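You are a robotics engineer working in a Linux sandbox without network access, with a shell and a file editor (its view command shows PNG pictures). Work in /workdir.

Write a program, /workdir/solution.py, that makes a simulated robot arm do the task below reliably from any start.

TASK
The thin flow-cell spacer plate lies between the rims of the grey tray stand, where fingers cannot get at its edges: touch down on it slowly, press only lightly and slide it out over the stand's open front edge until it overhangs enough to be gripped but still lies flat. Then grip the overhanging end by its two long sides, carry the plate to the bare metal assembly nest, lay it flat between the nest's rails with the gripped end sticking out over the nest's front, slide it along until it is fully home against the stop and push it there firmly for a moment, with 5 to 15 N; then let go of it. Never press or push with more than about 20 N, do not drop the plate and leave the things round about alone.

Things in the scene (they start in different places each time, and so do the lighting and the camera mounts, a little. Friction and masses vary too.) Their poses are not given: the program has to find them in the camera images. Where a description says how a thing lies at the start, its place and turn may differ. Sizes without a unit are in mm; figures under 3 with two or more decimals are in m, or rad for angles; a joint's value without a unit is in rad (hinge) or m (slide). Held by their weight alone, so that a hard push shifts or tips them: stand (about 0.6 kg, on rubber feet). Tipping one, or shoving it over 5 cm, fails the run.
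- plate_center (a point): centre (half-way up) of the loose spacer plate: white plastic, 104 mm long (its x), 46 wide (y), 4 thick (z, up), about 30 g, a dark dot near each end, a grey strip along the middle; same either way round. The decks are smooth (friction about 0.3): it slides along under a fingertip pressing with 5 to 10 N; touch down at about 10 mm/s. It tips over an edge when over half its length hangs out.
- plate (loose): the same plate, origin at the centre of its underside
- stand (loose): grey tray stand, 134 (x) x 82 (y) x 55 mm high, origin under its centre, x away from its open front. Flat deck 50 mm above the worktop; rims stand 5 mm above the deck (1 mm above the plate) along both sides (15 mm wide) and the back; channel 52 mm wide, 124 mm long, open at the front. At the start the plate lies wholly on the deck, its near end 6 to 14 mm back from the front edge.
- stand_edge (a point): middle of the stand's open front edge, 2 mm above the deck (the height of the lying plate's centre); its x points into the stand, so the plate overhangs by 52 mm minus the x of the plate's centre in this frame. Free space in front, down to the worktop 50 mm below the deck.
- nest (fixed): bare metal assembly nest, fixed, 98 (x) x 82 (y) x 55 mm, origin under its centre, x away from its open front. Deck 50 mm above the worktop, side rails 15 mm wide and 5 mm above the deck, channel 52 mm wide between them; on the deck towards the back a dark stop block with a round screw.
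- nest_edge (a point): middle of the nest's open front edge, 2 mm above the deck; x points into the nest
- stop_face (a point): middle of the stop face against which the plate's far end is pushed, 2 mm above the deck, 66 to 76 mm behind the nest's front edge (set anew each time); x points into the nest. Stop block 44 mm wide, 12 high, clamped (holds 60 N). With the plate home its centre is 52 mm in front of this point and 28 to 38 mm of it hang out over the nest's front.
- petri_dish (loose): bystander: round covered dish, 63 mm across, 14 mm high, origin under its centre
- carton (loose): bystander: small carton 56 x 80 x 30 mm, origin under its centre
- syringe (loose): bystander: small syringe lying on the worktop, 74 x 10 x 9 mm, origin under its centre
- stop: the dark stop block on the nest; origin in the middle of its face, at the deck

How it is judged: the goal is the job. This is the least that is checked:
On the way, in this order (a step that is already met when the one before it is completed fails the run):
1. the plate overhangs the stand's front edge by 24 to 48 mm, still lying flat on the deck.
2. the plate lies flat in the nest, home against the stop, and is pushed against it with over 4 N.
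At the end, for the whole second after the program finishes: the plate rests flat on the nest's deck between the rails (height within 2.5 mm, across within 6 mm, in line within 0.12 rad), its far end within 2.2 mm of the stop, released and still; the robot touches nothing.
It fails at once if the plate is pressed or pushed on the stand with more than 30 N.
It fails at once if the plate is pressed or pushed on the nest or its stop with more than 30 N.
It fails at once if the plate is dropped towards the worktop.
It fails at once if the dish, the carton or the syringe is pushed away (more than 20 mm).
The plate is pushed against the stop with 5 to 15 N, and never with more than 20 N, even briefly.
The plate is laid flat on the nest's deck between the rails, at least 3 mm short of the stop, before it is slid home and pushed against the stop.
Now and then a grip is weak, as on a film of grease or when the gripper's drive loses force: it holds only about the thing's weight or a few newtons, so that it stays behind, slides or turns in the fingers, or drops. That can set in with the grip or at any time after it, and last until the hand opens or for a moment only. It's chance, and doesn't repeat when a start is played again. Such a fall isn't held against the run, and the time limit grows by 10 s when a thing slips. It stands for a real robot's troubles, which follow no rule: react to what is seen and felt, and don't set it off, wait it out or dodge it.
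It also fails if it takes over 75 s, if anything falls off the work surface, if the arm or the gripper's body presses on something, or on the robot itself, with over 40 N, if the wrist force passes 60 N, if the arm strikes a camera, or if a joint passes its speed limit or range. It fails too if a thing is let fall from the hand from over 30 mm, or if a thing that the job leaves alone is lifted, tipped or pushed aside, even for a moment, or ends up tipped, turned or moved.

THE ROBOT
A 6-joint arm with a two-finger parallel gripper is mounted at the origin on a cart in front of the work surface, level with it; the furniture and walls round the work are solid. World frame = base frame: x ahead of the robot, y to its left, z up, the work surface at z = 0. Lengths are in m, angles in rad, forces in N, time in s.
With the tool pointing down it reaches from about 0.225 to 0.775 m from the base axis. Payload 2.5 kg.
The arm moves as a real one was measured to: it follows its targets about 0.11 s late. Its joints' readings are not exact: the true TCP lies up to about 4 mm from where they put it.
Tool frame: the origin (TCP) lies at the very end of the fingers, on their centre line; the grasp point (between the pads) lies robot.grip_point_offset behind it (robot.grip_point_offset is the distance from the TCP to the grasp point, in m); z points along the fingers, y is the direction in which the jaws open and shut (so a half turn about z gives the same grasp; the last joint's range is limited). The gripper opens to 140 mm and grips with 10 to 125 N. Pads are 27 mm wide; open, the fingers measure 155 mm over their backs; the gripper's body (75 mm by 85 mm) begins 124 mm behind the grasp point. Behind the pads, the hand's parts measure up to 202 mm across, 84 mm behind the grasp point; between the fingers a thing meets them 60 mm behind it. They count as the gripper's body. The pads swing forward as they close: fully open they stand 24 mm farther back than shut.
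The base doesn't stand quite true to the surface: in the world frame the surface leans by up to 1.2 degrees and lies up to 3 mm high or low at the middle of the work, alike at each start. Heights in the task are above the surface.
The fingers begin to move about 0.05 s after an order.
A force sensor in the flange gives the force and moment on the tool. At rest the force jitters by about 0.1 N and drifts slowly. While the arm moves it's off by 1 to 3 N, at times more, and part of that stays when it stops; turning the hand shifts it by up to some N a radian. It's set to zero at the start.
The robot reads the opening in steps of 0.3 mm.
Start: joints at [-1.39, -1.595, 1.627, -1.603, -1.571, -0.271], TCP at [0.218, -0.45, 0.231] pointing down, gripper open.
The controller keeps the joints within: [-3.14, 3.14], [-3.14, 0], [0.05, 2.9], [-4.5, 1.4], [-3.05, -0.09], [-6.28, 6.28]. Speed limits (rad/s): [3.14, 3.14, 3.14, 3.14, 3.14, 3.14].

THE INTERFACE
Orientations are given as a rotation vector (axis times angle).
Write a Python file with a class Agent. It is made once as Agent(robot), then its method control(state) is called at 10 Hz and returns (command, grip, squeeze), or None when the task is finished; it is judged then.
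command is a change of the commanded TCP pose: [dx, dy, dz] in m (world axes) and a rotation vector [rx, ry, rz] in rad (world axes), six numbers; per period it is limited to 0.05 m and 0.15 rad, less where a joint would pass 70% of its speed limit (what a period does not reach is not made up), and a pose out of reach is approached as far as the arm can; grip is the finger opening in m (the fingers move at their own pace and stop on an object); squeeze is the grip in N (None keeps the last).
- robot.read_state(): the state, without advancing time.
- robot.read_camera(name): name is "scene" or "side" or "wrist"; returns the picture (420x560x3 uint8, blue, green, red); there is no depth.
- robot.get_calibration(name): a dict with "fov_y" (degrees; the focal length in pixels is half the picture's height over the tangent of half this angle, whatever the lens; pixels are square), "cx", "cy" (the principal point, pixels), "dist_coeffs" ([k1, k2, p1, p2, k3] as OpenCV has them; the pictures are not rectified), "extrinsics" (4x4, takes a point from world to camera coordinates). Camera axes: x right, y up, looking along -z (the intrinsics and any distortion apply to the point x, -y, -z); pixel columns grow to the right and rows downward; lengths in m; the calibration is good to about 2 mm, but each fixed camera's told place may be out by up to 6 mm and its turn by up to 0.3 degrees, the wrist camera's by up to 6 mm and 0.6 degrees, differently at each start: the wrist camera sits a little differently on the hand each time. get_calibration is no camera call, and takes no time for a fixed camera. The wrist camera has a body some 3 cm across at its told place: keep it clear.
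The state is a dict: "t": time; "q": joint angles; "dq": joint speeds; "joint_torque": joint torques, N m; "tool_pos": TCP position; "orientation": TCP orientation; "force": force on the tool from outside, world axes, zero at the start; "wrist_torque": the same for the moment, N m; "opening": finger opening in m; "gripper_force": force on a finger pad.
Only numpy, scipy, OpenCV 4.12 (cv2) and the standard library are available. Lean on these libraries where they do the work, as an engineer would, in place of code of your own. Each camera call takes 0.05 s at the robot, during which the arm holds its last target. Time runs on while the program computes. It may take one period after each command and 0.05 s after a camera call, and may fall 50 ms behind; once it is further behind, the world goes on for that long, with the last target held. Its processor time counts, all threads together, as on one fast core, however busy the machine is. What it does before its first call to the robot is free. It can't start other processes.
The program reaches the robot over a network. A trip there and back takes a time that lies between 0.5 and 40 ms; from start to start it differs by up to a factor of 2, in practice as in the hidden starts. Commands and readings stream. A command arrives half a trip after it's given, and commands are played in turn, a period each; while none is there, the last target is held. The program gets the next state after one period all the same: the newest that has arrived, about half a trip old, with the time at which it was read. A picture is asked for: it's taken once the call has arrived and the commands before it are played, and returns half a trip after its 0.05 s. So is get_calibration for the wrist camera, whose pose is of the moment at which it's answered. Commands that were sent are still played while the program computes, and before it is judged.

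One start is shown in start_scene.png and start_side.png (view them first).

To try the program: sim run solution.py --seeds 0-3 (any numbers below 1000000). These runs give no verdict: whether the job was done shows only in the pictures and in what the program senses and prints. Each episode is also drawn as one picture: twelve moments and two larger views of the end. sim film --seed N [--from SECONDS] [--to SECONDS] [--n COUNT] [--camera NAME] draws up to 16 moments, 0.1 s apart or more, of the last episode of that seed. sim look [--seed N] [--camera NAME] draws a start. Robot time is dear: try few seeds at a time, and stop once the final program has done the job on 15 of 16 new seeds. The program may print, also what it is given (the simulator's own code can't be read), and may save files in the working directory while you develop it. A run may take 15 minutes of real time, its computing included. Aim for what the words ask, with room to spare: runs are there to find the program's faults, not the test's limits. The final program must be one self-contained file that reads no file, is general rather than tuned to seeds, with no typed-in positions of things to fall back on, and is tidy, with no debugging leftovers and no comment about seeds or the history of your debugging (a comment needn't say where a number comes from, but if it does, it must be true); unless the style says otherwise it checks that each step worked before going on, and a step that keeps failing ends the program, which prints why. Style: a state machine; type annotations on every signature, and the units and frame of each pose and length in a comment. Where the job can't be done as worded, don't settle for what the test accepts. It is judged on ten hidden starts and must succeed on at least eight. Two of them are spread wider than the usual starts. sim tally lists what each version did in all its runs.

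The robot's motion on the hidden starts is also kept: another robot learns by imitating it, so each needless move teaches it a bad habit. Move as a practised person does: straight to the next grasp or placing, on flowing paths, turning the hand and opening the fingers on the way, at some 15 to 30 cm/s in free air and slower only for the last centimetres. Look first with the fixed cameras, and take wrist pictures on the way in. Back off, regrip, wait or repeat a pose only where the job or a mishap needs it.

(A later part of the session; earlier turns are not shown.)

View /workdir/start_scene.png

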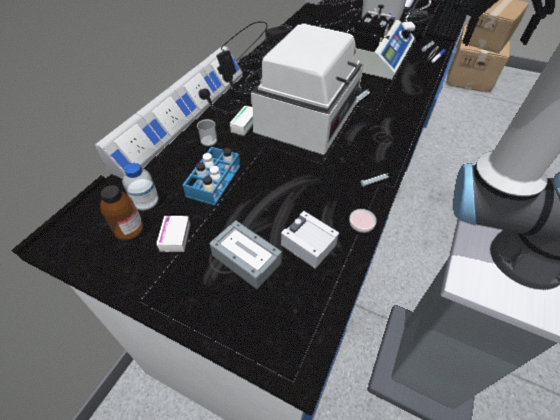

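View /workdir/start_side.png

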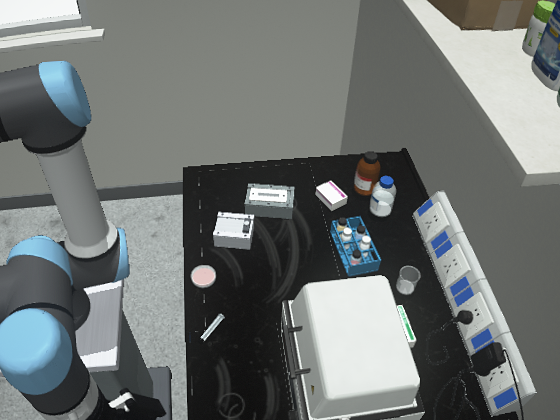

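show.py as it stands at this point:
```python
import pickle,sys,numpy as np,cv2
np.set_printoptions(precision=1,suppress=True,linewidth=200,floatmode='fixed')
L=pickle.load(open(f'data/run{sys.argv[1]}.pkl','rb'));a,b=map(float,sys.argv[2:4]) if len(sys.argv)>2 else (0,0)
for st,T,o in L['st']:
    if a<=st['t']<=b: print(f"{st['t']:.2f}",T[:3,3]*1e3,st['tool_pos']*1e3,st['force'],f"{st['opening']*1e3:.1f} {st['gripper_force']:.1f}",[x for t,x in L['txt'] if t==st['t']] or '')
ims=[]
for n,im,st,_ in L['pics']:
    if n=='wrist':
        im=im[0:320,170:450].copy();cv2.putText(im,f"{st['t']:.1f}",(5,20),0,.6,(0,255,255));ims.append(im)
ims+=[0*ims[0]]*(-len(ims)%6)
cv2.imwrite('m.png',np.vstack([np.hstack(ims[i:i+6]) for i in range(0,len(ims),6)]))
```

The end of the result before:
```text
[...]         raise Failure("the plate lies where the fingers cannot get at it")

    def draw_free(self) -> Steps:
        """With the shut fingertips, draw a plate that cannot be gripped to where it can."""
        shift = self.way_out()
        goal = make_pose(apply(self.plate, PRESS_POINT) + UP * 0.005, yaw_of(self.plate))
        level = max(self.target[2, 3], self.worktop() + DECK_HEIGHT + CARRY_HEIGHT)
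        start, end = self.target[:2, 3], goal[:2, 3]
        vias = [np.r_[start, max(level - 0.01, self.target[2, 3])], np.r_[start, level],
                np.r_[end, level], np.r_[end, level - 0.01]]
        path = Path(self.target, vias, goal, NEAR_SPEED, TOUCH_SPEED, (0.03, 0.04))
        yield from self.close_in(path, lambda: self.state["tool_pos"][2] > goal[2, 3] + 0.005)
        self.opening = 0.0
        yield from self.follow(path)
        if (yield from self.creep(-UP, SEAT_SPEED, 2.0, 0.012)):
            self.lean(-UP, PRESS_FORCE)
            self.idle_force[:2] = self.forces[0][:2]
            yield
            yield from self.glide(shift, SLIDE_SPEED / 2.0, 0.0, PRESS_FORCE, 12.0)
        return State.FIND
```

```bash
cd /workdir && sed -n 304,640p solution.py
```

```bash
cd /workdir && sed -n 640,970p solution.py
```

```bash
cd /workdir && python3 show.py 100 4.2 7; python3 show.py 100 12 15.5; sim tally | tail -30
```

View /workdir/pics/film_92_100.png

```text
                under = ground[window][rim]
                found.append((column + moments["m10"] / moments["m00"], row + moments["m01"] / moments["m00"],
                              0.12 + 2.5 * (1.0 - under.min() / under.max())))
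        return np.array(found).reshape(-1, 3)


def told_pose(calibration: dict[str, Any]) -> Pose:
    """A camera in the world, as its calibration has it."""
    return np.linalg.inv(calibration["extrinsics"]) @ np.diag([1.0, -1.0, -1.0, 1.0])


def draw_template(patches: Sequence[Sequence[float]], yaw: float, step: float) -> tuple[Array, Array]:
    """Top view of a part turned by yaw (rad), at `step` m a cell, and the mask of it with a dark border."""
    fine, border = 4, 0.008
    _, half_length, half_width, _ = patches[0]
    size = int(2.0 * np.hypot(half_length + border, half_width + border) / step)
    turn = make_pose(np.zeros(3), yaw)[:2, :2]

    def paint(ground: int, boxes: Sequence[Sequence[float]]) -> Array:
        canvas = np.full((size * fine, size * fine), ground, np.uint8)
        for near, far, half, grey in boxes:
            box = np.array([[near, -half], [far, -half], [far, half], [near, half]]) @ turn.T
            cv2.fillConvexPoly(canvas, np.round((box / step + size / 2) * fine - 0.5).astype(np.int32), grey)
        return cv2.resize(canvas, (size, size), interpolation=cv2.INTER_AREA).astype(np.float32)

    outline = (-half_length - border, half_length + border, half_width + border, 1)
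    return paint(40, patches), paint(0, [outline])


def search(view: View, patches: Sequence[Sequence[float]], height: float, yaws: Array) -> tuple[float, Pose]:
    """Best match within the arm's reach for a part whose top is `height` m up: score, centre in the world."""
    step, corner = 0.003, np.array([0.22, -0.32, height])  # m, world
    top = view.top_view(np.eye(4), corner, (210, 310), step)
    best = (-1.0, np.eye(4))
    for yaw in yaws:
        template, mask = draw_template(patches, yaw, step)
        scores = cv2.matchTemplate(top, template, cv2.TM_CCOEFF_NORMED, mask=mask)
        _, score, _, cell = cv2.minMaxLoc(np.where(np.abs(scores) <= 1.0, scores, 0.0))
        if score > best[0]:
            best = (score, make_pose(corner + np.r_[np.add(cell, (len(template) - 1) / 2) * step, 0.0], yaw))
    return best


def fit_fixture(view: View, model: Model, guess: Pose, doubt: Array) -> Optional[tuple[Pose, Array]]:
    """Improve a guess at the fixture (world) with the screws seen near it; None if too few are.

    `doubt` is the guess's standard deviation in x, y, z (m, fixture frame) and yaw (rad); the new one
    is returned with the pose. The fit also allows for a slight tilt and for the picture's timing.
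    """
    pixels = view.dots
    seen = view.cast(pixels, guess, RAIL_HEIGHT) @ [1.0, 1j, 0.0]
    screws = model.screws @ [1.0, 1j, 0.0]
    near = [np.flatnonzero(np.abs(seen - screw) < 0.035) for screw in screws]
    best: tuple[int, float, list[int], list[int]] = (0, 0.0, [], [])
    for first, second in combinations(range(len(screws)), 2):
        for a in near[first]:
            for b in near[second]:
                turn = (seen[b] - seen[a]) / (screws[second] - screws[first])
                if abs(abs(turn) - 1.0) < 0.07 and abs(np.angle(turn)) < 0.4:
                    misses = np.abs((seen[a] + turn * (screws - screws[first]))[:, None] - seen)
                    hits = np.flatnonzero(misses.min(axis=1) < 0.002)
                    best = max(best, (len(hits), -misses.min(axis=1)[hits].sum(),
                                      list(hits), list(misses.argmin(axis=1)[hits])))
    count, _, hits, matches = best
    if count < 3:
        return None
    spots, priors = view.spots[matches], np.r_[doubt, 0.008, 0.008, 0.006]

    def residuals(x: Array) -> Array:
        x = x * priors
        points = apply(guess @ make_pose(x[:3], *x[3:6]), model.screws[hits]) + x[6] * view.velocity
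        return np.r_[((view.project(points) - spots[:, :2]) / spots[:, 2:]).ravel(), x / priors]

    start = least_squares(residuals, np.zeros(7), method="lm", max_nfev=50).x
    fit = least_squares(residuals, start, loss="soft_l1", f_scale=1.5, ftol=1e-3, max_nfev=10)
    if np.sum(np.linalg.norm(fit.fun[:-7].reshape(-1, 2), axis=1) < 4.0) < 3:
        return None
    x = fit.x * priors
    pose = guess @ make_pose(x[:3], *x[3:6])
    return make_pose(pose[:3, 3], yaw_of(pose)), (np.sqrt(np.diag(np.linalg.inv(fit.jac.T @ fit.jac))) * priors)[:4]


def fit_plate(view: View, fixture: Pose, guess: Optional[Pose] = None, aside: float = 0.0045) -> Optional[Pose]:
    """The plate in the world, from its dots, lying in the channel of the fixture (world).

    The dots may be up to `aside` m off the middle. While the fingers hide the near dot,
    the far one will do, if a guess (world) says where to look.
    """
    seen = view.cast(view.dots, fixture, PLATE_THICKNESS)
    seen = seen[(np.abs(seen[:, 1]) < aside) & (seen[:, 0] > -0.06) & (seen[:, 0] < 0.12)]
    pairs = [(abs(np.linalg.norm(far - near) - DOT_SPAN), near, far)
             for near, far in permutations(seen, 2) if far[0] > near[0]]
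    error, near, far = min(pairs, key=lambda pair: pair[0], default=(np.inf, None, None))
    if error < 0.002:
        return fixture @ make_pose((near + far) / 2.0, np.arctan2(*(far - near)[1::-1]))
    if guess is None or len(seen) == 0:
        return None
    guess = np.linalg.inv(fixture) @ guess
    offsets = seen - apply(guess, PLATE_DOTS[1])
    offset = offsets[np.linalg.norm(offsets, axis=1).argmin()]
    return fixture @ shifted(guess, offset) if -0.008 < offset[0] < 0.050 else None


def fit_held_plate(view: View, hand: Pose, gripped: Pose) -> Optional[Pose]:
    """The plate in the hand frame, given the hand (world) and the plate as it was gripped (hand frame).

    Between the pads it can only slide in their plane and turn about the line through them.
    """
    pixels = view.dots
    if len(pixels) == 0:
        return None

    def moved(x: Array) -> Pose:
        return gripped @ make_pose(PIVOT + [x[0], 0.0, x[1]], 0.0, x[2]) @ make_pose(-PIVOT)

    def residuals(x: Array, pair: Array) -> Array:
        misses = view.project(apply(hand @ moved(x), PLATE_DOTS)) - pixels[pair]
        return np.r_[(misses / (0.15 + view.spots[pair, 2:])).ravel(), x / (0.01, 0.002, 1.0)]

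    slide, dip = (grid.reshape(-1, 1) for grid in np.mgrid[-0.03:0.024:0.001, -0.2:1.8:0.02])
    along, up = PLATE_DOTS[:, 0] - PIVOT[0], PLATE_THICKNESS
    x, z = slide + along * np.cos(dip) + up * np.sin(dip), up * np.cos(dip) - along * np.sin(dip)
    trials = apply(hand @ gripped, PIVOT + np.stack([x, np.zeros_like(x), z], axis=-1))
    tree = cKDTree(pixels)
    misses, nearest = tree.query(view.project(trials).reshape(-1, 2, 2))
    best = np.argmin((misses ** 2).sum(axis=1) + (slide[:, 0] / 0.02) ** 2 + dip[:, 0] ** 2)
    fit = least_squares(residuals, [slide[best, 0], 0.0, dip[best, 0]], args=(nearest[best],), method="lm", max_nfev=40)
    if fit.cost < 25.0:
        return moved(fit.x)
    far_dot_miss = tree.query(view.project(apply(hand @ gripped, PLATE_DOTS[1]))[0])[0]  # pixels
    return gripped if far_dot_miss < 2.0 else None


def find_fallen_plate(views: Sequence[View], worktop: float) -> Optional[Pose]:
    """The plate in the world wherever it lies, from its dots in two views; `worktop` is that surface's z (m).

    Its x points away from the robot. Its roll is not seen and is taken to be nil.
    """
    points = []
    origins = [view.pose[:3, 3] for view in views]
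    for first, second in product(*(view.rays(view.dots) for view in views)):
        ranges = np.linalg.lstsq(np.c_[first, -second], origins[1] - origins[0], rcond=None)[0]
        ends = np.array([origins[0] + ranges[0] * first, origins[1] + ranges[1] * second])
        if np.linalg.norm(ends[0] - ends[1]) < 0.0015 and -0.005 < ends[0, 2] - worktop < 0.1:
            points.append(ends.mean(axis=0))
    best: tuple[float, Optional[Pose]] = (100.0, None)
    for near, far in permutations(points, 2):
        along = far - near
        if abs(np.linalg.norm(along) - DOT_SPAN) > 0.003 or along[:2] @ near[:2] < 0.0:
            continue
        if max(near[2], far[2]) < worktop + PLATE_THICKNESS + 0.004:
            level = worktop + PLATE_THICKNESS
            near, far = views[1].cast(views[1].project(np.array([near, far])), np.eye(4), level)
            along = far - near
        plate = make_pose((near + far) / 2.0, np.arctan2(along[1], along[0]), -np.arcsin(along[2] / DOT_SPAN))
        face = views[1].top_view(plate, (-0.048, -0.018, 0.0), (49, 19), 0.002)
        whiteness = float(np.percentile(np.r_[face[:5], face[-5:]], 5))
        best = max(best, (whiteness, plate), key=lambda entry: entry[0])
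    return best[1]


def bright_patches(view: View, frame: Pose, corner: Sequence[float], size: tuple[int, int]) -> list[Array]:
    """Outlines (m, x and y in the frame) of what is bright on a level grid of `size` mm from `corner` (m).

    The frame's pose is in the world.
    """
    top = view.top_view(frame, corner, size, 0.001).astype(np.uint8)
    mask = cv2.threshold(top, 0, 1, cv2.THRESH_BINARY + cv2.THRESH_OTSU)[1]
    mask = cv2.morphologyEx(mask, cv2.MORPH_OPEN, np.ones((13, 13), np.uint8))
    outlines = cv2.findContours(mask, cv2.RETR_EXTERNAL, cv2.CHAIN_APPROX_NONE)[0]
    return [outline[:, 0] * 0.001 + corner[:2] for outline in outlines]


def find_plate_outline(view: View, worktop: float) -> Optional[Pose]:
    """The plate in the world, from its outline, lying either side up on the worktop (z, m)."""
    height = worktop + PLATE_THICKNESS
    for outline in bright_patches(view, np.eye(4), (*(view.pose[:2, 3] - 0.25), height), (500, 500)):
        centre, sides, angle = cv2.minAreaRect(outline.astype(np.float32))
        if np.allclose(sorted(sides), (PLATE_WIDTH, PLATE_LENGTH), atol=0.005):
            yaw = np.radians(angle if sides[0] > sides[1] else angle + 90.0)
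            outward = np.dot(centre, (np.cos(yaw), np.sin(yaw))) > 0.0
            return make_pose((*centre, height), yaw if outward else yaw + np.pi)
    return None


def shows_a_dot(view: View, plate: Pose) -> bool:
    """Whether a dot is seen where the plate (world) has one."""
    return bool(np.any(np.linalg.norm(view.cast(view.dots, plate, 0.0)[:, None] - PLATE_DOTS, axis=2) < 0.004))


def fit_blank_plate(view: View, fixture: Pose) -> Optional[Pose]:
    """The plate in the world, from the end that overhangs the fixture (world), when it lies blank side up."""
    for outline in bright_patches(view, fixture, (-0.056, -0.032, PLATE_THICKNESS), (52, 65)):
        sides = outline[outline[:, 0] > outline[:, 0].max() - 0.002, 1]
        end = outline[(np.abs(outline[:, 1]) < 0.015) & (outline[:, 0] < -0.015), 0]
        if abs(np.ptp(sides) - PLATE_WIDTH) < 0.004 and abs(sides.min() + sides.max()) < 0.009 and len(end):
            centre = (np.median(end) - 0.0005 + PLATE_LENGTH / 2.0, (sides.min() + sides.max()) / 2.0, PLATE_THICKNESS)
            return fixture @ make_pose(centre)
    return None


def looks_bare(view: View, frame: Pose, x: Sequence[float], y: Sequence[float]) -> bool:
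    """Whether only the dark worktop shows in a box (from, to; m) of a level frame (world) at a bystander's height."""
    top = view.top_view(frame, (min(x), min(y), 0.0), (round(np.ptp(x) * 1e3) + 1, round(np.ptp(y) * 1e3) + 1), 0.001)
    solid = cv2.morphologyEx(top, cv2.MORPH_OPEN, np.ones((3, 3), np.uint8))
    return bool(solid.max() < min(130.0, solid.min() + 55.0))


def fit_stop(view: View, nest: Pose) -> tuple[float, float]:
    """Score and x (m, nest frame) of the stop's face, from the bright screw in its middle; `nest` is in the world."""
    step, first = 0.00025, NEAREST_STOP - 0.003  # m
    y, x = np.mgrid[-44:45, -32:33] * step
    template = (np.hypot(x, y) < SCREW_RADIUS).astype(np.float32)
    top = view.top_view(nest, (first, y.min(), SCREW_HEIGHT), (x.shape[1] + 64, x.shape[0]), step)
    if top.min() == 0.0:  # partly outside the picture
        return 0.0, NEAREST_STOP
    scores = cv2.matchTemplate(np.log(top), template, cv2.TM_CCOEFF_NORMED)[0]
    return float(scores.max()), first + step * int(scores.argmax())


def fit_fingertips(view: View, hand: Pose) -> Optional[Array]:
    """Pixel of TIP_EDGE, from the outline of the shut fingers before a bright ground; `hand` is in the world."""
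    step, reach = 0.0002, 0.010  # m
    outline = np.array([[0.0, -0.0105], [0.0125, -0.007], [0.0125, 0.007], [0.0, 0.007]])  # m, hand x, y at z = 0
    corner = np.array([0.002, -0.014])
    template = np.ones((125, 72), np.uint8)
    cv2.fillConvexPoly(template, np.round((outline - corner) / step).astype(np.int32), 0)
    margin = round(reach / step)
    top = view.top_view(hand, (*(corner - reach), 0.0), (72 + 2 * margin, 125 + 2 * margin), step)
    dark = np.percentile(top, 5)
    scores = cv2.matchTemplate(np.clip(top, dark + 25.0, dark + 90.0), template.astype(np.float32),
                               cv2.TM_CCOEFF_NORMED)
    _, score, _, cell = cv2.minMaxLoc(scores)
    if score < 0.8:
        return None
    return view.project(apply(hand, TIP_EDGE + np.r_[np.array(cell) * step - reach, 0.0]))[0]


# ---------------------------------------------------------------- the state machine

def dipped(plate: Pose, dip: float) -> Pose:
    """The plate, in the same parent frame, after its far end has swung down by `dip` rad between the pads."""
    return plate @ make_pose(PIVOT, 0.0, dip) @ make_pose(-PIVOT)


def clearance_to_stop(dip: float) -> float:
    """Extra distance (m) from the stop for the far end of a plate that dips by this angle (rad)."""
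    return 0.015 * smoothstep(dip / 1.0)


class State(Enum):
    SURVEY = auto()
    APPROACH = auto()
    TOUCH = auto()
    SLIDE_OUT = auto()
    REACH = auto()
    GRIP = auto()
    CARRY = auto()
    LAY = auto()
    PUSH = auto()
    RELEASE = auto()
    PUT_BACK = auto()  # from here on: only after a mishap
    CARRY_ON = auto()
    SET_DOWN = auto()
    REGRIP = auto()
    FIND = auto()
    PICK_UP = auto()
    DRAW_FREE = auto()
    DONE = auto()


Steps = Generator[None, None, Any]  # yields once a period, having set the hand's target


class Agent:
    """Each state is a generator that sets the target period by period and returns the next state."""

    def __init__(self, robot: Any) -> None:
        self.robot = robot
        self.state = robot.read_state()
        self.target = hand_pose(self.state)         # commanded hand, world
        self.opening = self.state["opening"]        # commanded, m
        self.forces: deque[Array] = deque(maxlen=2)  # latest readings, N, world
        self.idle_force = np.zeros(3)               # reading without contact, N, world
        self.calibration = robot.get_calibration("wrist")
        self.mount = np.linalg.inv(self.target) @ told_pose(self.calibration)  # wrist camera, hand frame
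        self.tip_pixel = np.zeros(2)                # where the wrist camera sees TIP_EDGE
        self.fixtures: dict[Model, Pose] = {}       # world
        self.doubts = {model: FIRST_DOUBT for model in (STAND, NEST)}  # in their poses, m and rad
        self.stop = NEAREST_STOP                    # x of the stop's face, m, nest frame
        self.stop_score = 0.0                       # of the best sighting of the stop; infinite once it is felt
        self.support: Optional[Model] = STAND       # in whose channel the plate last lay, if in any
        self.plate = np.eye(4)                      # world, where it last lay
        self.blank_side_up = False                  # after a fall, the plate's markings may face down
        self.laid_short = False                     # whether it has lain in the nest, clear of the stop
        self.search_views: list[View] = []          # in which a lost plate was found
        self.blocked = False                        # whether the fingers met something on their way to it
        self.gripped = np.eye(4)                    # the plate, hand frame, as it was gripped
        self.held = np.eye(4)                       # the plate, hand frame, as last seen
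        self.tries: Counter[State] = Counter()
        self.steps = self.run()

    def control(self, state: dict[str, Any]) -> Optional[tuple[Array, float, float]]:
        self.state = state
        self.forces.append(np.asarray(state["force"]))
        before = self.target
        try:
            next(self.steps)
        except StopIteration:
            return None
        except Failure as failure:
            self.report(f"giving up: {failure}")
            return None
        turn = Rotation.from_matrix(self.target[:3, :3] @ before[:3, :3].T).as_rotvec()
        share = min(1.0, 0.14 / max(np.linalg.norm(turn), 1e-9))  # the controller's limit is 0.15 rad a period
        self.target, turn = between(before, self.target, share), share * turn
        return np.r_[self.target[:3, 3] - before[:3, 3], turn], self.opening, SQUEEZE

    def run(self) -> Steps:
        handlers: dict[State, Callable[[], Steps]] = {
            State.SURVEY: self.survey, State.APPROACH: self.approach, State.TOUCH: self.touch,
            State.SLIDE_OUT: self.slide_out, State.REACH: self.reach, State.GRIP: self.grip,
            State.CARRY: self.carry, State.LAY: self.lay, State.PUSH: self.push, State.RELEASE: self.release,
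            State.PUT_BACK: self.put_back, State.CARRY_ON: self.carry_on, State.SET_DOWN: self.set_down,
            State.REGRIP: self.regrip, State.FIND: self.find, State.PICK_UP: self.pick_up,
            State.DRAW_FREE: self.draw_free}
        state = State.SURVEY
        while state is not State.DONE:
            self.tries[state] += 1
            if self.tries[state] > MAX_TRIES:
                raise Failure(f"{state.name} was tried {MAX_TRIES} times")
            self.report(state.name)
            state = yield from handlers[state]()
        self.report("done")

    def report(self, text: str) -> None:
        print(f"{self.state['t']:5.1f} s  {text}")
```

```text
        print(f"{self.state['t']:5.1f} s  {text}")

    # ---- moving and feeling

    def follow(self, path: Path) -> Steps:
        """Play the path to its end."""
        while path.poses:
            self.target = path.advance()
            yield

    def close_in(self, path: Path, arrived: Callable[[], bool]) -> Steps:
        """Play the path for a period or more, until `arrived` says so or only its final stretch is left."""
        while True:
            free = path.free_steps()
            if free:
                self.target = path.advance()
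            yield
            if free <= 1 or arrived():
                return

    def within(self, path: Path, distance: float) -> bool:
        """Whether the hand is nearer than `distance` m to the path's goal."""
        return bool(np.linalg.norm(self.state["tool_pos"] - path.goal[:3, 3]) < distance)

    def creep(self, direction: Array, speed: float, force: float, limit: float, bearing: float = 0.0) -> Steps:
        """Move along a world direction at `speed` m/s until `force` N resist; False after `limit` m.

        If `bearing` is given, the hand meanwhile bears down with that many N.
        """
        readings = deque(self.forces, maxlen=8)
        for _ in range(round(limit / (speed * PERIOD))):
            self.idle_force += direction * ((np.median(readings, axis=0) - self.idle_force) @ direction)
            step = direction * speed * PERIOD + (self.regulate(-UP, bearing) if bearing else 0.0)
            self.target = shifted(self.target, step)
            yield
            if self.resistance(direction) > force:
                return True
            readings.append(self.forces[-1])
        return False

    def glide(self, shift: Array, speed: float, end_speed: float, bearing: float, force: float = np.inf) -> Steps:
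        """Move by `shift` (m, world) at `speed` m/s, bearing down with `bearing` N; True if `force` N stop it."""
        sink = np.zeros(3)
        for pose in Path(self.target, [], shifted(self.target, shift), speed, end_speed).poses:
            self.target = shifted(pose, sink)
            yield
            if self.resistance(shift) > force * np.linalg.norm(shift):
                return True
            sink += self.regulate(-UP, bearing)
        return False

    def resistance(self, direction: Array) -> float:
        """Contact force (N) that opposes a move along the world direction."""
        return float((self.idle_force - self.forces[-1]) @ direction)

    def lean(self, direction: Array, force: float) -> None:
        """In contact, set the target so far beyond the hand along the world direction as gives `force` N."""
        lead = (self.target[:3, 3] - self.state["tool_pos"]) @ direction
        self.target = shifted(self.target, direction * (force / STIFFNESS - lead))

    def regulate(self, direction: Array, force: float) -> Array:
        """This period's correction (m, world) towards pressing with `force` N along the direction."""
        return direction * np.clip(0.35 * (force - self.resistance(direction)) / STIFFNESS, -0.001, 0.0004)

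    def let_go(self) -> Steps:
        """Open the fingers clear of the plate."""
        self.opening = OPEN
        for _ in range(10):
            yield
            if self.state["opening"] > OPEN - 0.003:
                return
        raise Failure("the fingers did not open")

    def hand_is_empty(self) -> bool:
        return self.state["opening"] < SHUT_ON_PLATE + 0.002 and self.state["gripper_force"] < 3.0

    def grip_is_firm(self) -> bool:
        return self.state["gripper_force"] > 0.8 * SQUEEZE

    def plate_has_slipped(self) -> bool:
        return self.held is not self.gripped

    def grip_is_sound(self) -> bool:
        """Whether the plate sits in the hand as it lay in a channel, so that this grip will do to push it home."""
        return self.support is not None and self.grip_is_firm() and not self.plate_has_slipped()

    # ---- looking

    def look(self) -> tuple[View, Pose]:
        """A wrist picture, and the hand in the world at the moment it was taken."""
        before = self.robot.read_state()
        picture = self.robot.read_camera("wrist")
        after = self.robot.read_state()
        share = max(0.0, 1.0 - PICTURE_AGE / max(after["t"] - before["t"], PICTURE_AGE))
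        hand = between(hand_pose(before), hand_pose(after), share)
        velocity = (after["tool_pos"] - before["tool_pos"]) / max(after["t"] - before["t"], PICTURE_AGE)
        return View(picture, self.calibration, hand @ self.mount, velocity), hand

    def align_camera(self, view: View, hand: Pose, rise: float) -> None:
        """Raise the camera's mount by `rise` m and shift it sideways to see the fingertips where they are.

        The stand and the plate, as seen with that camera, move with it. `hand` is in the world.
        """
        seen_from = view.pose[:3, 3]
        view.pose = hand @ shifted(self.mount, UP * rise)
        self.mount = shifted(self.mount, UP * rise + TIP_EDGE - view.cast(self.tip_pixel[None], hand, 0.0)[0])
        view.pose = hand @ self.mount
        self.fixtures[STAND] = shifted(self.fixtures[STAND], view.pose[:3, 3] - seen_from)
        self.plate = shifted(self.plate, view.pose[:3, 3] - seen_from)

    def see_fixture(self, view: View, model: Model) -> bool:
        """Update the stand, or the nest with its stop; False if it is not seen."""
        fit = fit_fixture(view, model, self.fixtures[model], np.hypot(self.doubts[model], ADDED_DOUBT))
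        if fit is None:
            return False
        fixture, self.doubts[model] = fit
        if model is self.support:
            self.plate = fixture @ np.linalg.inv(self.fixtures[model]) @ self.plate
        self.fixtures[model] = fixture
        if model is NEST:
            self.stop_score, self.stop = max((self.stop_score, self.stop), fit_stop(view, fixture))
        return True

    def see_plate(self, view: View, model: Model, half_hidden: bool = False) -> bool:
        """Update a fixture and the plate lying in its channel; False unless both are seen."""
        if not self.see_fixture(view, model):
            return False
        if self.blank_side_up:
            plate = fit_blank_plate(view, self.fixtures[model])
        else:
            plate = fit_plate(view, self.fixtures[model], self.plate if half_hidden else None)
        if plate is not None:
            self.plate, self.support = plate, model
        return plate is not None

    def see_held_plate(self, view: View, hand: Pose) -> bool:
        """Update the plate in the fingers; False if it is not seen there."""
        held = self.gripped if self.blank_side_up else fit_held_plate(view, hand, self.gripped)
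        if held is None:
            return False
        change = np.linalg.inv(self.gripped) @ held
        along, _, up = np.abs(apply(change, PIVOT) - PIVOT)
        if abs(dip_of(change)) > SLIP_ANGLE or along > SLIP_SHIFT or up > 2.0 * SLIP_SHIFT:
            if not self.plate_has_slipped():
                self.report(f"the plate has slipped in the fingers and dips by {dip_of(change):.2f} rad")
            self.held = held
        return True

    def still_holding(self, view: View, hand: Pose) -> bool:
        """Update the plate in the fingers, by sight and by feel; False if it has fallen. `hand` is in the world."""
        in_sight = self.see_held_plate(view, hand)
        self.state = self.robot.read_state()
        if self.hand_is_empty() or (not in_sight and self.state["gripper_force"] < 0.2):
            self.report("the plate has fallen from the fingers")
            return False
        if not in_sight:  # felt but not seen: it hangs down, edge-on to the camera
            self.held = dipped(self.gripped, np.pi / 2.0)
        return True

    def see_fallen_plate(self, view: View) -> bool:
        """Update the plate within the plane in which it is known to lie; False if it is not seen."""
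        plate = fit_plate(view, self.plate @ make_pose([0.0, 0.0, -PLATE_THICKNESS]), aside=0.012)
        if plate is not None:
            self.plate = plate
        return plate is not None

    def overhang(self, model: Model) -> float:
        """How far the plate sticks out over a fixture's front edge, m."""
        return PLATE_LENGTH / 2.0 - apply(np.linalg.inv(self.fixtures[model]), self.plate[:3, 3])[0]

    def worktop(self) -> float:
        """World z of the worktop, m."""
        return self.fixtures[STAND][2, 3] - DECK_HEIGHT

    def gap(self, plate: Pose) -> float:
        """Distance (m) from the far end of the plate (world) to the stop."""
        return self.stop - apply(np.linalg.inv(self.fixtures[NEST]) @ plate, PLATE_TIP)[0]

    # ---- the job

    def survey(self) -> Steps:
        """Find stand and nest roughly with the fixed cameras."""
        for camera in ("scene", "side"):
            view = View(self.robot.read_camera(camera), self.robot.get_calibration(camera))
            for model in (STAND, NEST):
                if model not in self.fixtures:
                    score, centre = search(view, model.patches, DECK_HEIGHT + RAIL_HEIGHT, np.linspace(-1.05, 1.05, 15))
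                    if score < 0.6:
                        continue
                    self.fixtures[model] = centre @ make_pose([-model.length / 2.0, 0.0, -RAIL_HEIGHT])
                view.blank(apply(self.fixtures[model], model.screws[[0, 1, -1, -2]]))
            if len(self.fixtures) == 2:
                self.plate = self.fixtures[STAND] @ make_pose([0.010 + PLATE_LENGTH / 2.0, 0.0, PLATE_THICKNESS])
                return State.APPROACH
        self.report("not found: " + ", ".join(model.name for model in (STAND, NEST) if model not in self.fixtures))
        yield
        return State.SURVEY

    def approach(self) -> Steps:
        """Swing in from the robot's side to just above the plate, shutting the fingers and looking on the way."""
        def goal() -> Pose:
            return make_pose(apply(self.plate, PRESS_POINT) + UP * 0.006, yaw_of(self.fixtures[STAND]))

        self.opening = 0.0
        end = goal()[:3, 3]
        drawn_in = end * (1.0 - 0.18 / np.linalg.norm(end[:2])) + UP * 0.12
        path = Path(self.target, [drawn_in, end + UP * 0.07], goal(), FREE_SPEED, TOUCH_SPEED, (0.0, 0.12))
        seen = False
        for distance in (0.12, 0.035, 0.0, 0.0):
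            yield from self.close_in(path, lambda: self.within(path, distance))
            view, hand = self.look()
            seen = self.see_plate(view, STAND, half_hidden=True) or seen
            tip = fit_fingertips(view, hand) if seen and self.within(path, 0.05) else None
            if tip is not None:
                # Until the plate is felt, its height as seen counts as much as its height as given.
                self.tip_pixel = tip
                self.align_camera(view, hand, (DECK_HEIGHT - self.fixtures[STAND][2, 3]) / 2.0)
            path.retarget(goal())
            if tip is not None:
                yield from self.follow(path)
                return State.TOUCH
        raise Failure("the plate and the fingertips were not seen over the stand")

    def touch(self) -> Steps:
        """Come down on the plate; the height at which it is felt fixes the camera's height on the hand."""
        if not (yield from self.creep(-UP, TOUCH_SPEED, 2.0, 0.016)):
            raise Failure("the plate was not felt where it was seen")
        self.lean(-UP, 0.4 * PRESS_FORCE)
        yield
        view, hand = self.look()
        self.see_plate(view, STAND, half_hidden=True)
        self.align_camera(view, hand, hand[2, 3] - self.plate[2, 3])
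        return State.SLIDE_OUT

    def slide_out(self) -> Steps:
        """Draw the plate out along the middle of the channel under a light, steady pressure."""
        stand = self.fixtures[STAND]
        along, across, _ = apply(np.linalg.inv(stand), self.plate[:3, 3])
        shift = stand[:3, :3] @ [PLATE_LENGTH / 2.0 - OVERHANG - along, -across, 0.0]
        self.lean(-UP, PRESS_FORCE)
        yield from self.glide(shift, SLIDE_SPEED, 0.0, PRESS_FORCE)
        yield
        self.plate = shifted(self.plate, shift)
        if not self.see_plate(self.look()[0], STAND, half_hidden=True):
            return State.FIND
        self.report(f"overhang {self.overhang(STAND) * 1e3:.1f} mm")
        return State.REACH if self.overhang(STAND) > LEAST_OVERHANG else State.SLIDE_OUT

    def reach(self) -> Steps:
        """Hop to the overhanging end, opening the fingers on the way."""
        def goal() -> Pose:
            return self.plate @ make_pose(GRIP_POINT)

        path = Path(self.target, [self.target[:3, 3] + UP * 0.014, goal()[:3, 3] + UP * 0.032], goal(), NEAR_SPEED)
        yield from self.close_in(path, lambda: True)
        self.opening = OPEN
        yield from self.close_in(path, lambda: self.within(path, 0.034))
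        if not self.see_plate(self.look()[0], STAND, half_hidden=True) or self.overhang(STAND) < LEAST_OVERHANG:
            return State.FIND
        path.retarget(goal())
        yield from self.follow(path)
        yield
        return State.GRIP

    def grip(self) -> Steps:
        """Take the plate by its long sides and note how it sits in the hand."""
        self.opening = SHUT_ON_PLATE
        for _ in range(6):
            yield
            if self.grip_is_firm():
                break
        else:
            self.report("the grip is not firm")
            return State.REGRIP
        view, hand = self.look()
        if self.support is None:
            self.see_fallen_plate(view)
        else:
            self.see_plate(view, self.support)
        self.held = self.gripped = np.linalg.inv(hand) @ self.plate
        return State.PUSH if self.support is NEST else State.CARRY

    def lay_goal(self) -> Pose:
        """The hand (world) that holds the plate's far end just above its place on the nest's deck.

        The hand is turned so that the plate would be level had it not slipped.
        """
        turn = np.linalg.inv(self.gripped)
        turn[:3, 3] = 0.0
        tip, pivot = apply(turn @ self.held, [PLATE_TIP, PIVOT])
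        gap = LAY_GAP + clearance_to_stop(dip_of(turn @ self.held))
        hover = HOVER if self.grip_is_sound() else 2.0 * HOVER
        return self.fixtures[NEST] @ shifted(turn, [self.stop - gap - tip[0], -tip[1], hover - min(tip[2], pivot[2])])

    def carry_path(self, speed: float, least_rise: float) -> Path:
        """Straight up by `least_rise` m or more, over at `speed` m/s clear of stand and nest, and straight down."""
        goal = self.lay_goal()
        start, end = self.target[:3, 3], goal[:3, 3]
        level = max(end[2] + CARRY_HEIGHT - HOVER, start[2] + least_rise)
        over_start, over_end = np.r_[start[:2], level], np.r_[end[:2], level]
        vias = [np.r_[start[:2], max(level - 0.02, start[2])], over_start, 0.7 * over_start + 0.3 * over_end,
                0.15 * over_start + 0.85 * over_end, over_end - UP * 0.008]
        return Path(self.target, vias, goal, speed, SEAT_SPEED, (level - start[2], 0.04))

    def carry(self) -> Steps:
        """Lift the plate, see that it comes up with the hand, and bring it to the nest."""
        path, lifted = self.carry_path(FREE_SPEED, 0.025), self.target[2, 3] + 0.007
        yield from self.close_in(path, lambda: self.state["tool_pos"][2] > lifted or not self.grip_is_firm())
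        if not self.grip_is_firm() or not self.see_held_plate(*self.look()) or self.plate_has_slipped():
            self.report("the plate does not come up properly")
            return State.CARRY_ON if self.grip_is_firm() and self.tries[State.PUT_BACK] >= 2 else State.PUT_BACK
        return (yield from self.bring(path, wary=False))

    def bring(self, path: Path, wary: bool) -> Steps:
        """Follow the path to the nest, lining up with the rails; when wary, look at the plate all the way."""
        distances = [distance for distance in (0.15, 0.055) if not self.within(path, distance + 0.04)] + [0.025]
        planned_dip, nest_seen, last_looks = dip_of(self.held), False, 0
        while distances or not nest_seen:
            distance, due = distances[0] if distances else 0.0, self.state["t"] + 0.3
            yield from self.close_in(path, lambda: self.within(path, distance) or self.hand_is_empty()
                                     or (self.state["t"] > due if wary else not self.grip_is_firm()))
            if not wary and not self.grip_is_firm():
                self.report("the grip has weakened")
                if not self.within(path, 0.04):
                    return State.CARRY_ON
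                wary = True
            view, hand = self.look()
            if not self.still_holding(view, hand):
                return State.FIND
            if dip_of(self.held) > planned_dip + 0.2:
                return State.CARRY_ON
```

```text
4.28 [616.6 204.6  60.6] [615.9 204.6  68.8] [1.2 1.2 0.6] 0.0 0.0 
4.38 [616.6 204.6  59.9] [616.4 204.6  63.6] [ 0.7  1.4 -0.3] 0.0 0.0 ['TOUCH']
4.47 [616.6 204.6  59.3] [616.5 204.6  61.0] [1.5 1.2 0.7] 0.0 0.0 
4.58 [616.6 204.6  58.6] [616.6 204.6  60.0] [1.5 0.7 0.7] 0.0 0.0 
4.67 [616.6 204.6  58.0] [616.6 204.7  59.4] [1.4 1.2 0.7] 0.0 0.0 
4.78 [616.6 204.6  57.3] [616.6 204.6  58.7] [1.2 1.0 0.9] 0.0 0.0 
4.88 [616.6 204.6  56.7] [616.6 204.6  58.1] [1.6 1.5 1.1] 0.0 0.0 
4.97 [616.6 204.6  56.0] [616.6 204.7  57.4] [0.8 1.2 1.0] 0.0 0.0 
5.08 [616.6 204.6  55.4] [616.6 204.6  56.8] [0.7 1.0 0.8] 0.0 0.0 
5.17 [616.6 204.6  54.7] [616.6 204.6  56.1] [0.9 1.1 1.2] 0.0 0.0 
5.28 [616.6 204.6  54.1] [616.6 204.6  55.5] [1.0 0.7 1.1] 0.0 0.0 
5.38 [616.6 204.6  53.4] [616.6 204.6  54.8] [1.0 1.3 0.7] 0.0 0.0 
5.47 [616.6 204.6  52.8] [616.6 204.6  54.2] [1.1 1.0 0.1] 0.0 0.2 
5.58 [616.6 204.6  53.7] [616.8 204.7  54.0] [-2.0  0.8  9.5] 0.0 4.6 
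5.67 [614.1 205.1  53.2] [617.0 204.7  54.0] [-1.9  0.6  9.8] 0.0 4.8 ['SLIDE_OUT']
5.84 [609.6 205.9  53.1] [616.6 204.8  54.1] [2.7 1.0 4.5] 0.0 2.0 
5.94 [605.1 206.7  53.0] [614.6 205.1  53.9] [4.0 0.2 6.4] 0.0 2.9 
6.04 [600.6 207.6  53.0] [610.8 205.8  53.9] [3.6 0.9 7.9] 0.0 3.3 
6.14 [596.1 208.4  53.0] [606.4 206.6  53.9] [3.6 0.7 8.1] 0.0 3.3 
6.24 [591.6 209.2  53.0] [601.9 207.5  53.9] [3.5 1.4 8.1] 0.0 3.4 
6.34 [587.1 210.0  52.9] [597.4 208.3  53.9] [3.2 0.7 7.3] 0.0 3.4 
6.44 [582.6 210.9  52.9] [592.9 209.1  53.9] [3.2 1.4 7.1] 0.0 3.4 
6.54 [578.1 211.7  52.9] [588.4 209.9  53.8] [3.6 0.4 7.9] 0.0 3.5 
6.64 [574.4 212.3  52.9] [583.9 210.8  53.8] [4.3 0.9 8.3] 0.0 3.6 
6.74 [573.2 212.6  52.8] [579.5 211.6  53.8] [3.9 0.5 7.5] 0.0 3.6 
6.84 [573.2 212.6  52.8] [576.0 212.2  53.8] [3.1 0.9 7.4] 0.0 3.6 
6.94 [573.0 212.6  55.5] [574.5 212.5  53.8] [3.6 1.2 8.2] 0.0 3.9 ['overhang 34.7 mm', 'REACH']
12.04 [419.1  55.4  41.0] [419.1  55.6  44.3] [ 1.9  1.9 -0.3] 43.4 40.8 ['LAY']
12.14 [419.1  55.4  40.5] [419.0  55.4  41.9] [ 0.9  1.3 -0.1] 43.4 40.8 
12.24 [419.1  55.4  40.0] [419.0  55.4  41.0] [1.2 1.6 0.4] 43.4 40.8 
12.34 [419.1  55.4  39.5] [419.1  55.4  40.5] [1.2 1.7 0.3] 43.4 40.8 
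12.44 [419.1  55.4  39.0] [419.1  55.4  40.0] [1.4 2.2 0.5] 43.4 40.8 
12.54 [419.1  55.4  38.5] [419.1  55.4  39.5] [1.3 1.9 0.2] 43.4 40.8 
12.64 [419.1  55.4  38.0] [419.1  55.4  39.0] [1.2 2.2 0.5] 43.4 40.8 
12.74 [419.1  55.4  38.6] [419.2  55.4  38.6] [0.9 2.0 3.6] 43.4 41.1 
12.84 [419.9  55.6  38.6] [419.2  55.4  38.4] [0.0 2.3 4.7] 43.4 41.2 ['laid 5.7 mm short of the stop', 'PUSH']
13.00 [420.9  55.8  38.6] [419.3  55.5  38.7] [0.4 2.0 2.6] 43.4 41.0 
13.10 [421.8  56.0  38.7] [420.0  55.6  38.7] [0.2 1.7 2.8] 43.4 41.0 
13.20 [422.7  56.2  38.7] [420.9  55.7  38.7] [-0.0  1.7  2.4] 43.4 41.0 
13.30 [423.2  56.3  38.7] [421.8  55.9  38.7] [0.2 2.0 2.3] 43.4 41.0 
13.40 [423.7  56.4  38.7] [422.6  56.1  38.8] [-0.1  1.9  2.1] 43.4 41.0 
13.50 [424.1  56.5  38.7] [423.2  56.2  38.8] [0.2 1.9 2.3] 43.4 41.0 
13.60 [424.6  56.6  38.7] [423.7  56.3  38.8] [0.3 2.2 1.7] 43.4 41.0 
13.70 [425.1  56.7  38.7] [424.2  56.4  38.8] [0.3 2.3 2.2] 43.4 41.0 
13.80 [425.6  56.8  38.7] [424.6  56.5  38.8] [1.3 2.0 2.0] 43.4 41.0 
13.90 [426.1  56.9  38.8] [425.1  56.6  38.8] [-0.5  1.7  2.8] 43.4 41.1 
14.00 [426.0  56.8  38.8] [425.2  56.7  38.7] [-5.0  0.8  7.1] 43.4 41.4 
14.10 [426.1  56.9  39.1] [425.3  56.7  38.7] [-8.3  0.7  9.6] 43.4 41.6 
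14.20 [426.1  56.9  39.3] [425.3  56.7  38.7] [-7.7  0.5  7.7] 43.4 41.5 
14.30 [426.2  56.9  39.3] [425.3  56.7  38.8] [-6.5  0.1  3.5] 43.4 41.1 
14.40 [426.4  56.9  39.3] [425.3  56.7  38.9] [-5.3  0.2  1.2] 43.4 40.9 
14.50 [426.5  56.9  39.3] [425.3  56.7  38.9] [-6.5 -0.2  1.3] 43.4 40.9 
14.60 [426.5  57.0  39.3] [425.3  56.7  38.8] [-7.3 -0.5  2.7] 43.4 41.0 
14.70 [426.6  57.0  39.4] [425.3  56.8  38.8] [-8.8 -0.3  3.6] 43.4 41.1 
14.80 [426.6  57.0  39.4] [425.4  56.8  38.8] [-8.8 -0.3  3.5] 43.4 41.1 
14.90 [426.6  57.0  39.5] [425.4  56.8  38.9] [-8.9 -0.5  2.7] 43.4 41.0 
15.00 [426.6  57.0  39.5] [425.4  56.8  38.9] [-9.0 -0.5  2.1] 43.4 41.0 
15.10 [425.4  56.7  39.5] [425.4  56.8  38.9] [-8.7 -0.5  1.7] 43.4 41.0 ['pushed with 9.2 N']
15.20 [425.4  56.7  39.5] [425.3  56.7  38.9] [-6.4 -0.2  0.4] 43.4 40.9 ['RELEASE']
15.30 [425.4  56.7  39.5] [425.3  56.7  39.3] [0.8 1.9 0.2] 51.5 0.0 
15.40 [424.9  56.6  41.9] [425.4  56.7  39.5] [0.9 1.8 0.2] 60.0 0.0 
15.50 [423.4  56.3  49.3] [425.2  56.7  39.8] [1.7 2.1 0.0] 60.0 0.0 
versions 1-14: 62 runs
version 15, dev.py: 3 runs, on seeds 20,23-24; peak wrist force 12 N, highest fall 0 mm, largest shift of a thing to be left alone 0 mm
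version 16, dev.py: 3 runs, on seeds 4,11,13; peak wrist force 13 N, highest fall 59 mm, largest shift of a thing to be left alone 0 mm
version 17, dev.py: 1 runs, on seeds 8; peak wrist force 13 N, highest fall 22 mm, largest shift of a thing to be left alone 0 mm
version 18, dev.py: 1 runs, on seeds 9; peak wrist force 42 N, highest fall 59 mm, largest shift of a thing to be left alone 31 mm
version 19, dev.py: 1 runs, on seeds 22; peak wrist force 11 N, highest fall 0 mm, largest shift of a thing to be left alone 0 mm
version 20, dev.py: 1 runs, on seeds 15; peak wrist force 64 N, highest fall 16 mm, largest shift of a thing to be left alone 3 mm
version 21, dev.py: 4 runs, on seeds 7,13,15,19; peak wrist force 14 N, highest fall 59 mm, largest shift of a thing to be left alone 0 mm
version 22, dev.py: 1 runs, on seeds 9; peak wrist force 14 N, highest fall 50 mm, largest shift of a thing to be left alone 0 mm
version 23, dev.py: 3 runs, on seeds 13,15,21; peak wrist force 53 N, highest fall 62 mm, largest shift of a thing to be left alone 0 mm
version 24, dev.py: 4 runs, on seeds 21,23; peak wrist force 17 N, highest fall 0 mm, largest shift of a thing to be left alone 0 mm
version 25, solution.py as it stands: 8 runs, on seeds 100-107; peak wrist force 19 N, highest fall 0 mm, largest shift of a thing to be left alone 0 mm
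version 26, dev.py: 1 runs, on seeds 100; peak wrist force 13 N, highest fall 0 mm, largest shift of a thing to be left alone 0 mm
```

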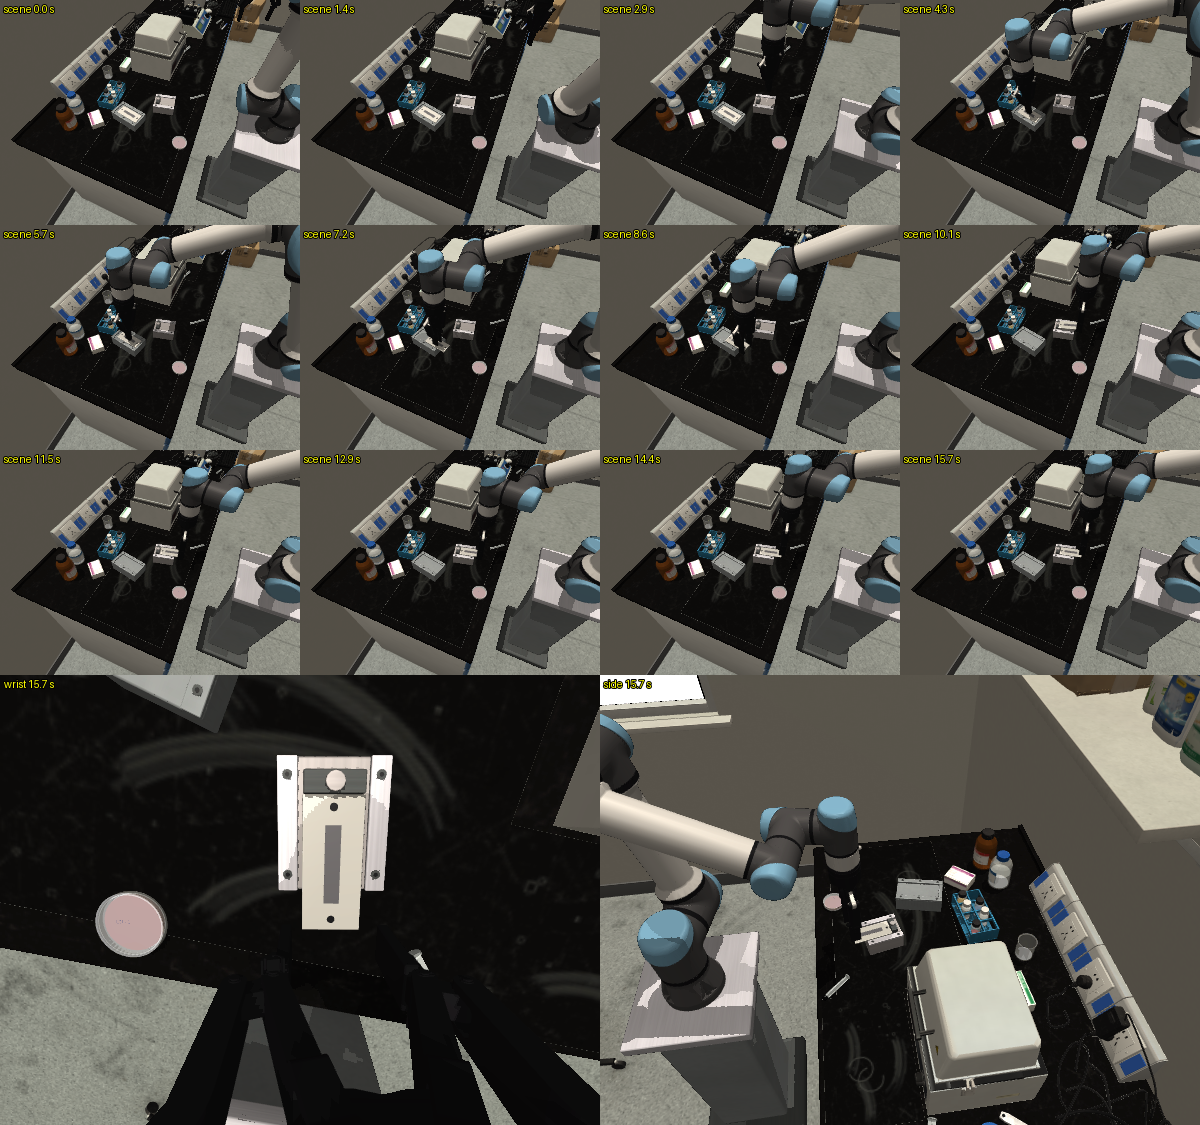

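```bash
cd /workdir && sim run solution.py --seeds 108-115 > trial2.txt 2>&1; sed -E 's/ +/ /g' trial2.txt | grep -vE ' (SURVEY|APPROACH|TOUCH|SLIDE_OUT|REACH|GRIP|CARRY|LAY|PUSH|RELEASE)$'
```

```text
seed 108: ran (19.12 s, 0.23 s of it while the program computed)
 peaks (forces smoothed over 0.04 s; joint_speed as a share of its limit): {'wrist_N': 15.28, 'joint_speed': 0.3}
 printed:
 6.6 s overhang 34.6 mm
 8.5 s the grip has weakened
 8.5 s CARRY_ON
 8.7 s the plate has slipped in the fingers and dips by 0.10 rad
 11.9 s SET_DOWN
 13.8 s REGRIP
 16.8 s pushed with 10.0 N
 17.8 s the plate lies -0.0 mm from the stop and -0.3 mm off the middle
 17.8 s done
seed 109: ran (15.85 s, 0.24 s of it while the program computed)
 peaks (forces smoothed over 0.04 s; joint_speed as a share of its limit): {'wrist_N': 12.1, 'joint_speed': 0.28}
 printed:
 6.5 s overhang 34.7 mm
 11.1 s laid 6.0 mm short of the stop
 13.5 s pushed with 9.3 N
 14.5 s the plate lies -0.0 mm from the stop and -0.7 mm off the middle
 14.5 s done
seed 110: ran (15.77 s, 0.25 s of it while the program computed)
 peaks (forces smoothed over 0.04 s; joint_speed as a share of its limit): {'wrist_N': 15.53, 'joint_speed': 0.27}
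 printed:
 6.3 s overhang 34.8 mm
 11.1 s laid 6.5 mm short of the stop
 13.4 s pushed with 9.4 N
 14.4 s the plate lies -0.1 mm from the stop and -0.7 mm off the middle
 14.4 s done
seed 111: ran (15.5 s, 0.27 s of it while the program computed)
 peaks (forces smoothed over 0.04 s; joint_speed as a share of its limit): {'wrist_N': 13.69, 'joint_speed': 0.3}
 printed:
 6.7 s overhang 35.1 mm
 11.0 s laid 5.7 mm short of the stop
 13.1 s pushed with 9.3 N
 14.1 s the plate lies -0.1 mm from the stop and 1.0 mm off the middle
 14.1 s done
seed 112: ran (16.51 s, 0.28 s of it while the program computed)
 peaks (forces smoothed over 0.04 s; joint_speed as a share of its limit): {'wrist_N': 12.58, 'joint_speed': 0.26}
 printed:
 7.2 s overhang 34.7 mm
 11.8 s laid 6.0 mm short of the stop
 14.1 s pushed with 9.1 N
 15.1 s the plate lies 0.1 mm from the stop and -0.4 mm off the middle
 15.1 s done
seed 113: ran (15.52 s, 0.26 s of it while the program computed)
 peaks (forces smoothed over 0.04 s; joint_speed as a share of its limit): {'wrist_N': 11.56, 'joint_speed': 0.25}
 printed:
 6.8 s overhang 34.6 mm
 10.9 s laid 6.1 mm short of the stop
 13.2 s pushed with 9.0 N
 14.2 s the plate lies -0.1 mm from the stop and -0.1 mm off the middle
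 14.2 s done
seed 114: ran (15.49 s, 0.28 s of it while the program computed)
 peaks (forces smoothed over 0.04 s; joint_speed as a share of its limit): {'wrist_N': 11.21, 'joint_speed': 0.24}
 printed:
 5.8 s overhang 35.0 mm
 11.0 s laid 5.9 mm short of the stop
 13.1 s pushed with 8.8 N
 14.1 s the plate lies -0.1 mm from the stop and 0.0 mm off the middle
 14.1 s done
seed 115: ran (15.21 s, 0.27 s of it while the program computed)
 peaks (forces smoothed over 0.04 s; joint_speed as a share of its limit): {'wrist_N': 16.67, 'joint_speed': 0.28}
 printed:
 5.9 s overhang 34.8 mm
 10.7 s laid 6.1 mm short of the stop
 12.8 s pushed with 8.9 N
 13.8 s the plate lies -0.1 mm from the stop and -0.5 mm off the middle
 13.8 s done
seed 108 drawn, picture: /workdir/pics/film_101_108.png
seed 109 drawn, picture: /workdir/pics/film_101_109.png
seed 110 drawn, picture: /workdir/pics/film_101_110.png
seed 111 drawn, picture: /workdir/pics/film_101_111.png
seed 112 drawn, picture: /workdir/pics/film_101_112.png
seed 113 drawn, picture: /workdir/pics/film_101_113.png
seed 114 drawn, picture: /workdir/pics/film_101_114.png
seed 115 drawn, picture: /workdir/pics/film_101_115.png
8 run
```

```bash
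cd /workdir && python3 -c "
import cv2,numpy as np
ims=[]
for s in range(100,116):
    im=cv2.imread(f'pics/film_{92 if s<108 else 101}_{s}.png')[675:,:600][20:340,170:470].copy()
    cv2.putText(im,str(s),(5,20),0,.6,(0,255,255));ims.append(im)
cv2.imwrite('ends.png',np.vstack([np.hstack(ims[i:i+4]) for i in range(0,16,4)]))
"; sim tally | tail -4; cmp solution.py final_a.py && echo same
```

View /workdir/ends.png

```text
version 23, dev.py: 3 runs, on seeds 13,15,21; peak wrist force 53 N, highest fall 62 mm, largest shift of a thing to be left alone 0 mm
version 24, dev.py: 4 runs, on seeds 21,23; peak wrist force 17 N, highest fall 0 mm, largest shift of a thing to be left alone 0 mm
version 25, solution.py as it stands: 16 runs, on seeds 100-115; peak wrist force 19 N, highest fall 0 mm, largest shift of a thing to be left alone 0 mm
version 26, dev.py: 1 runs, on seeds 100; peak wrist force 13 N, highest fall 0 mm, largest shift of a thing to be left alone 0 mm
same
```

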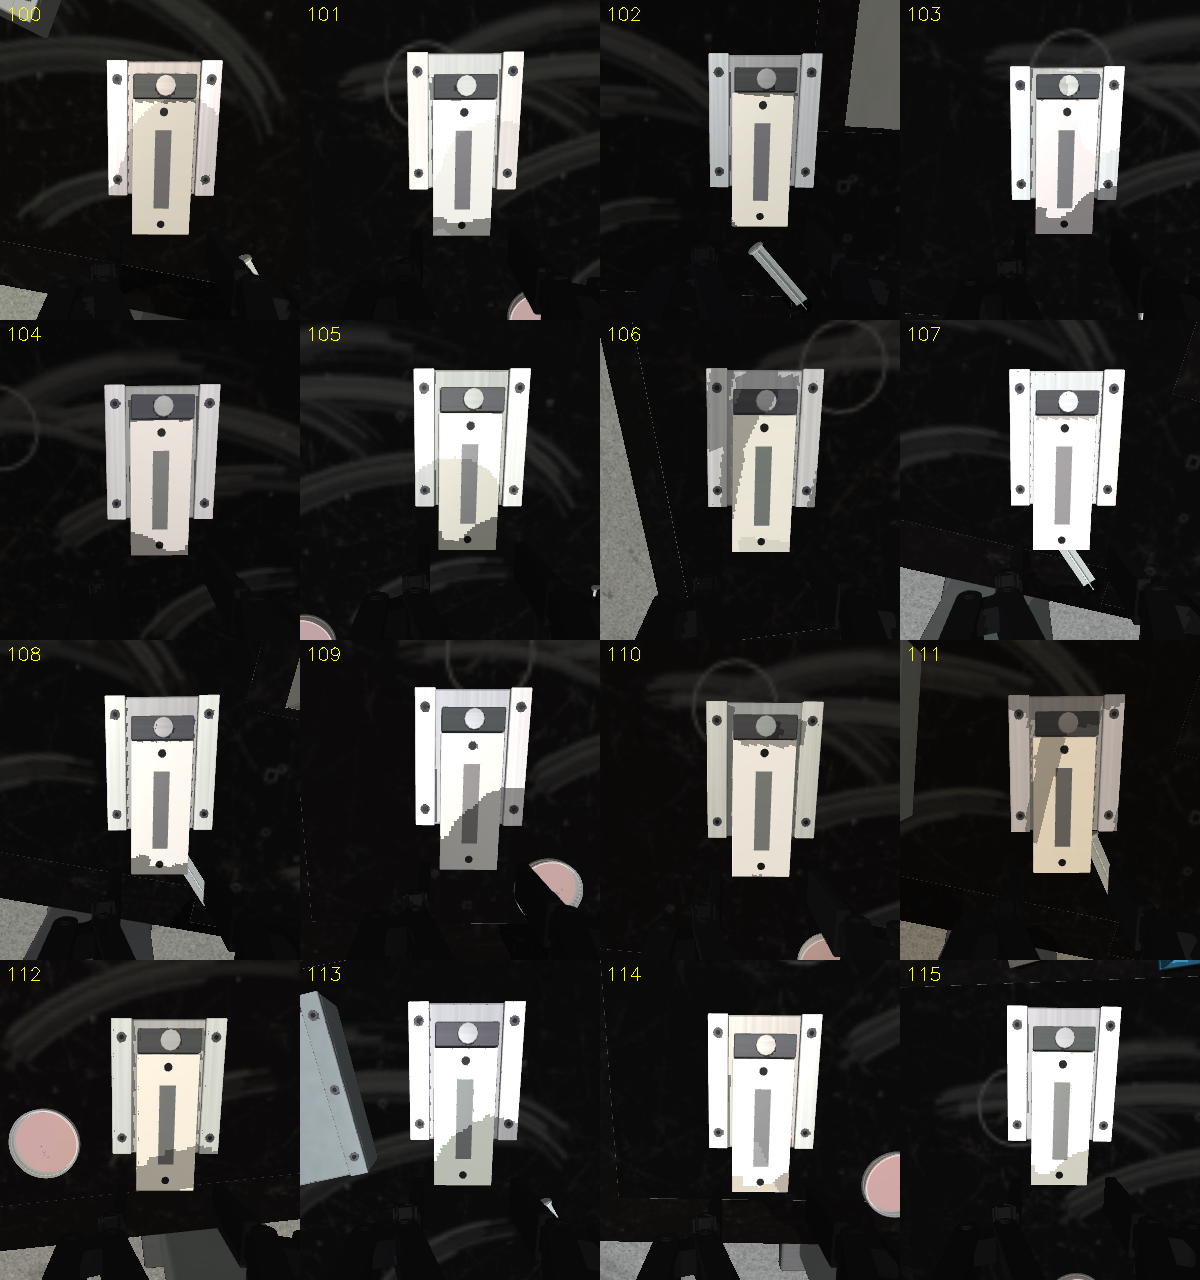

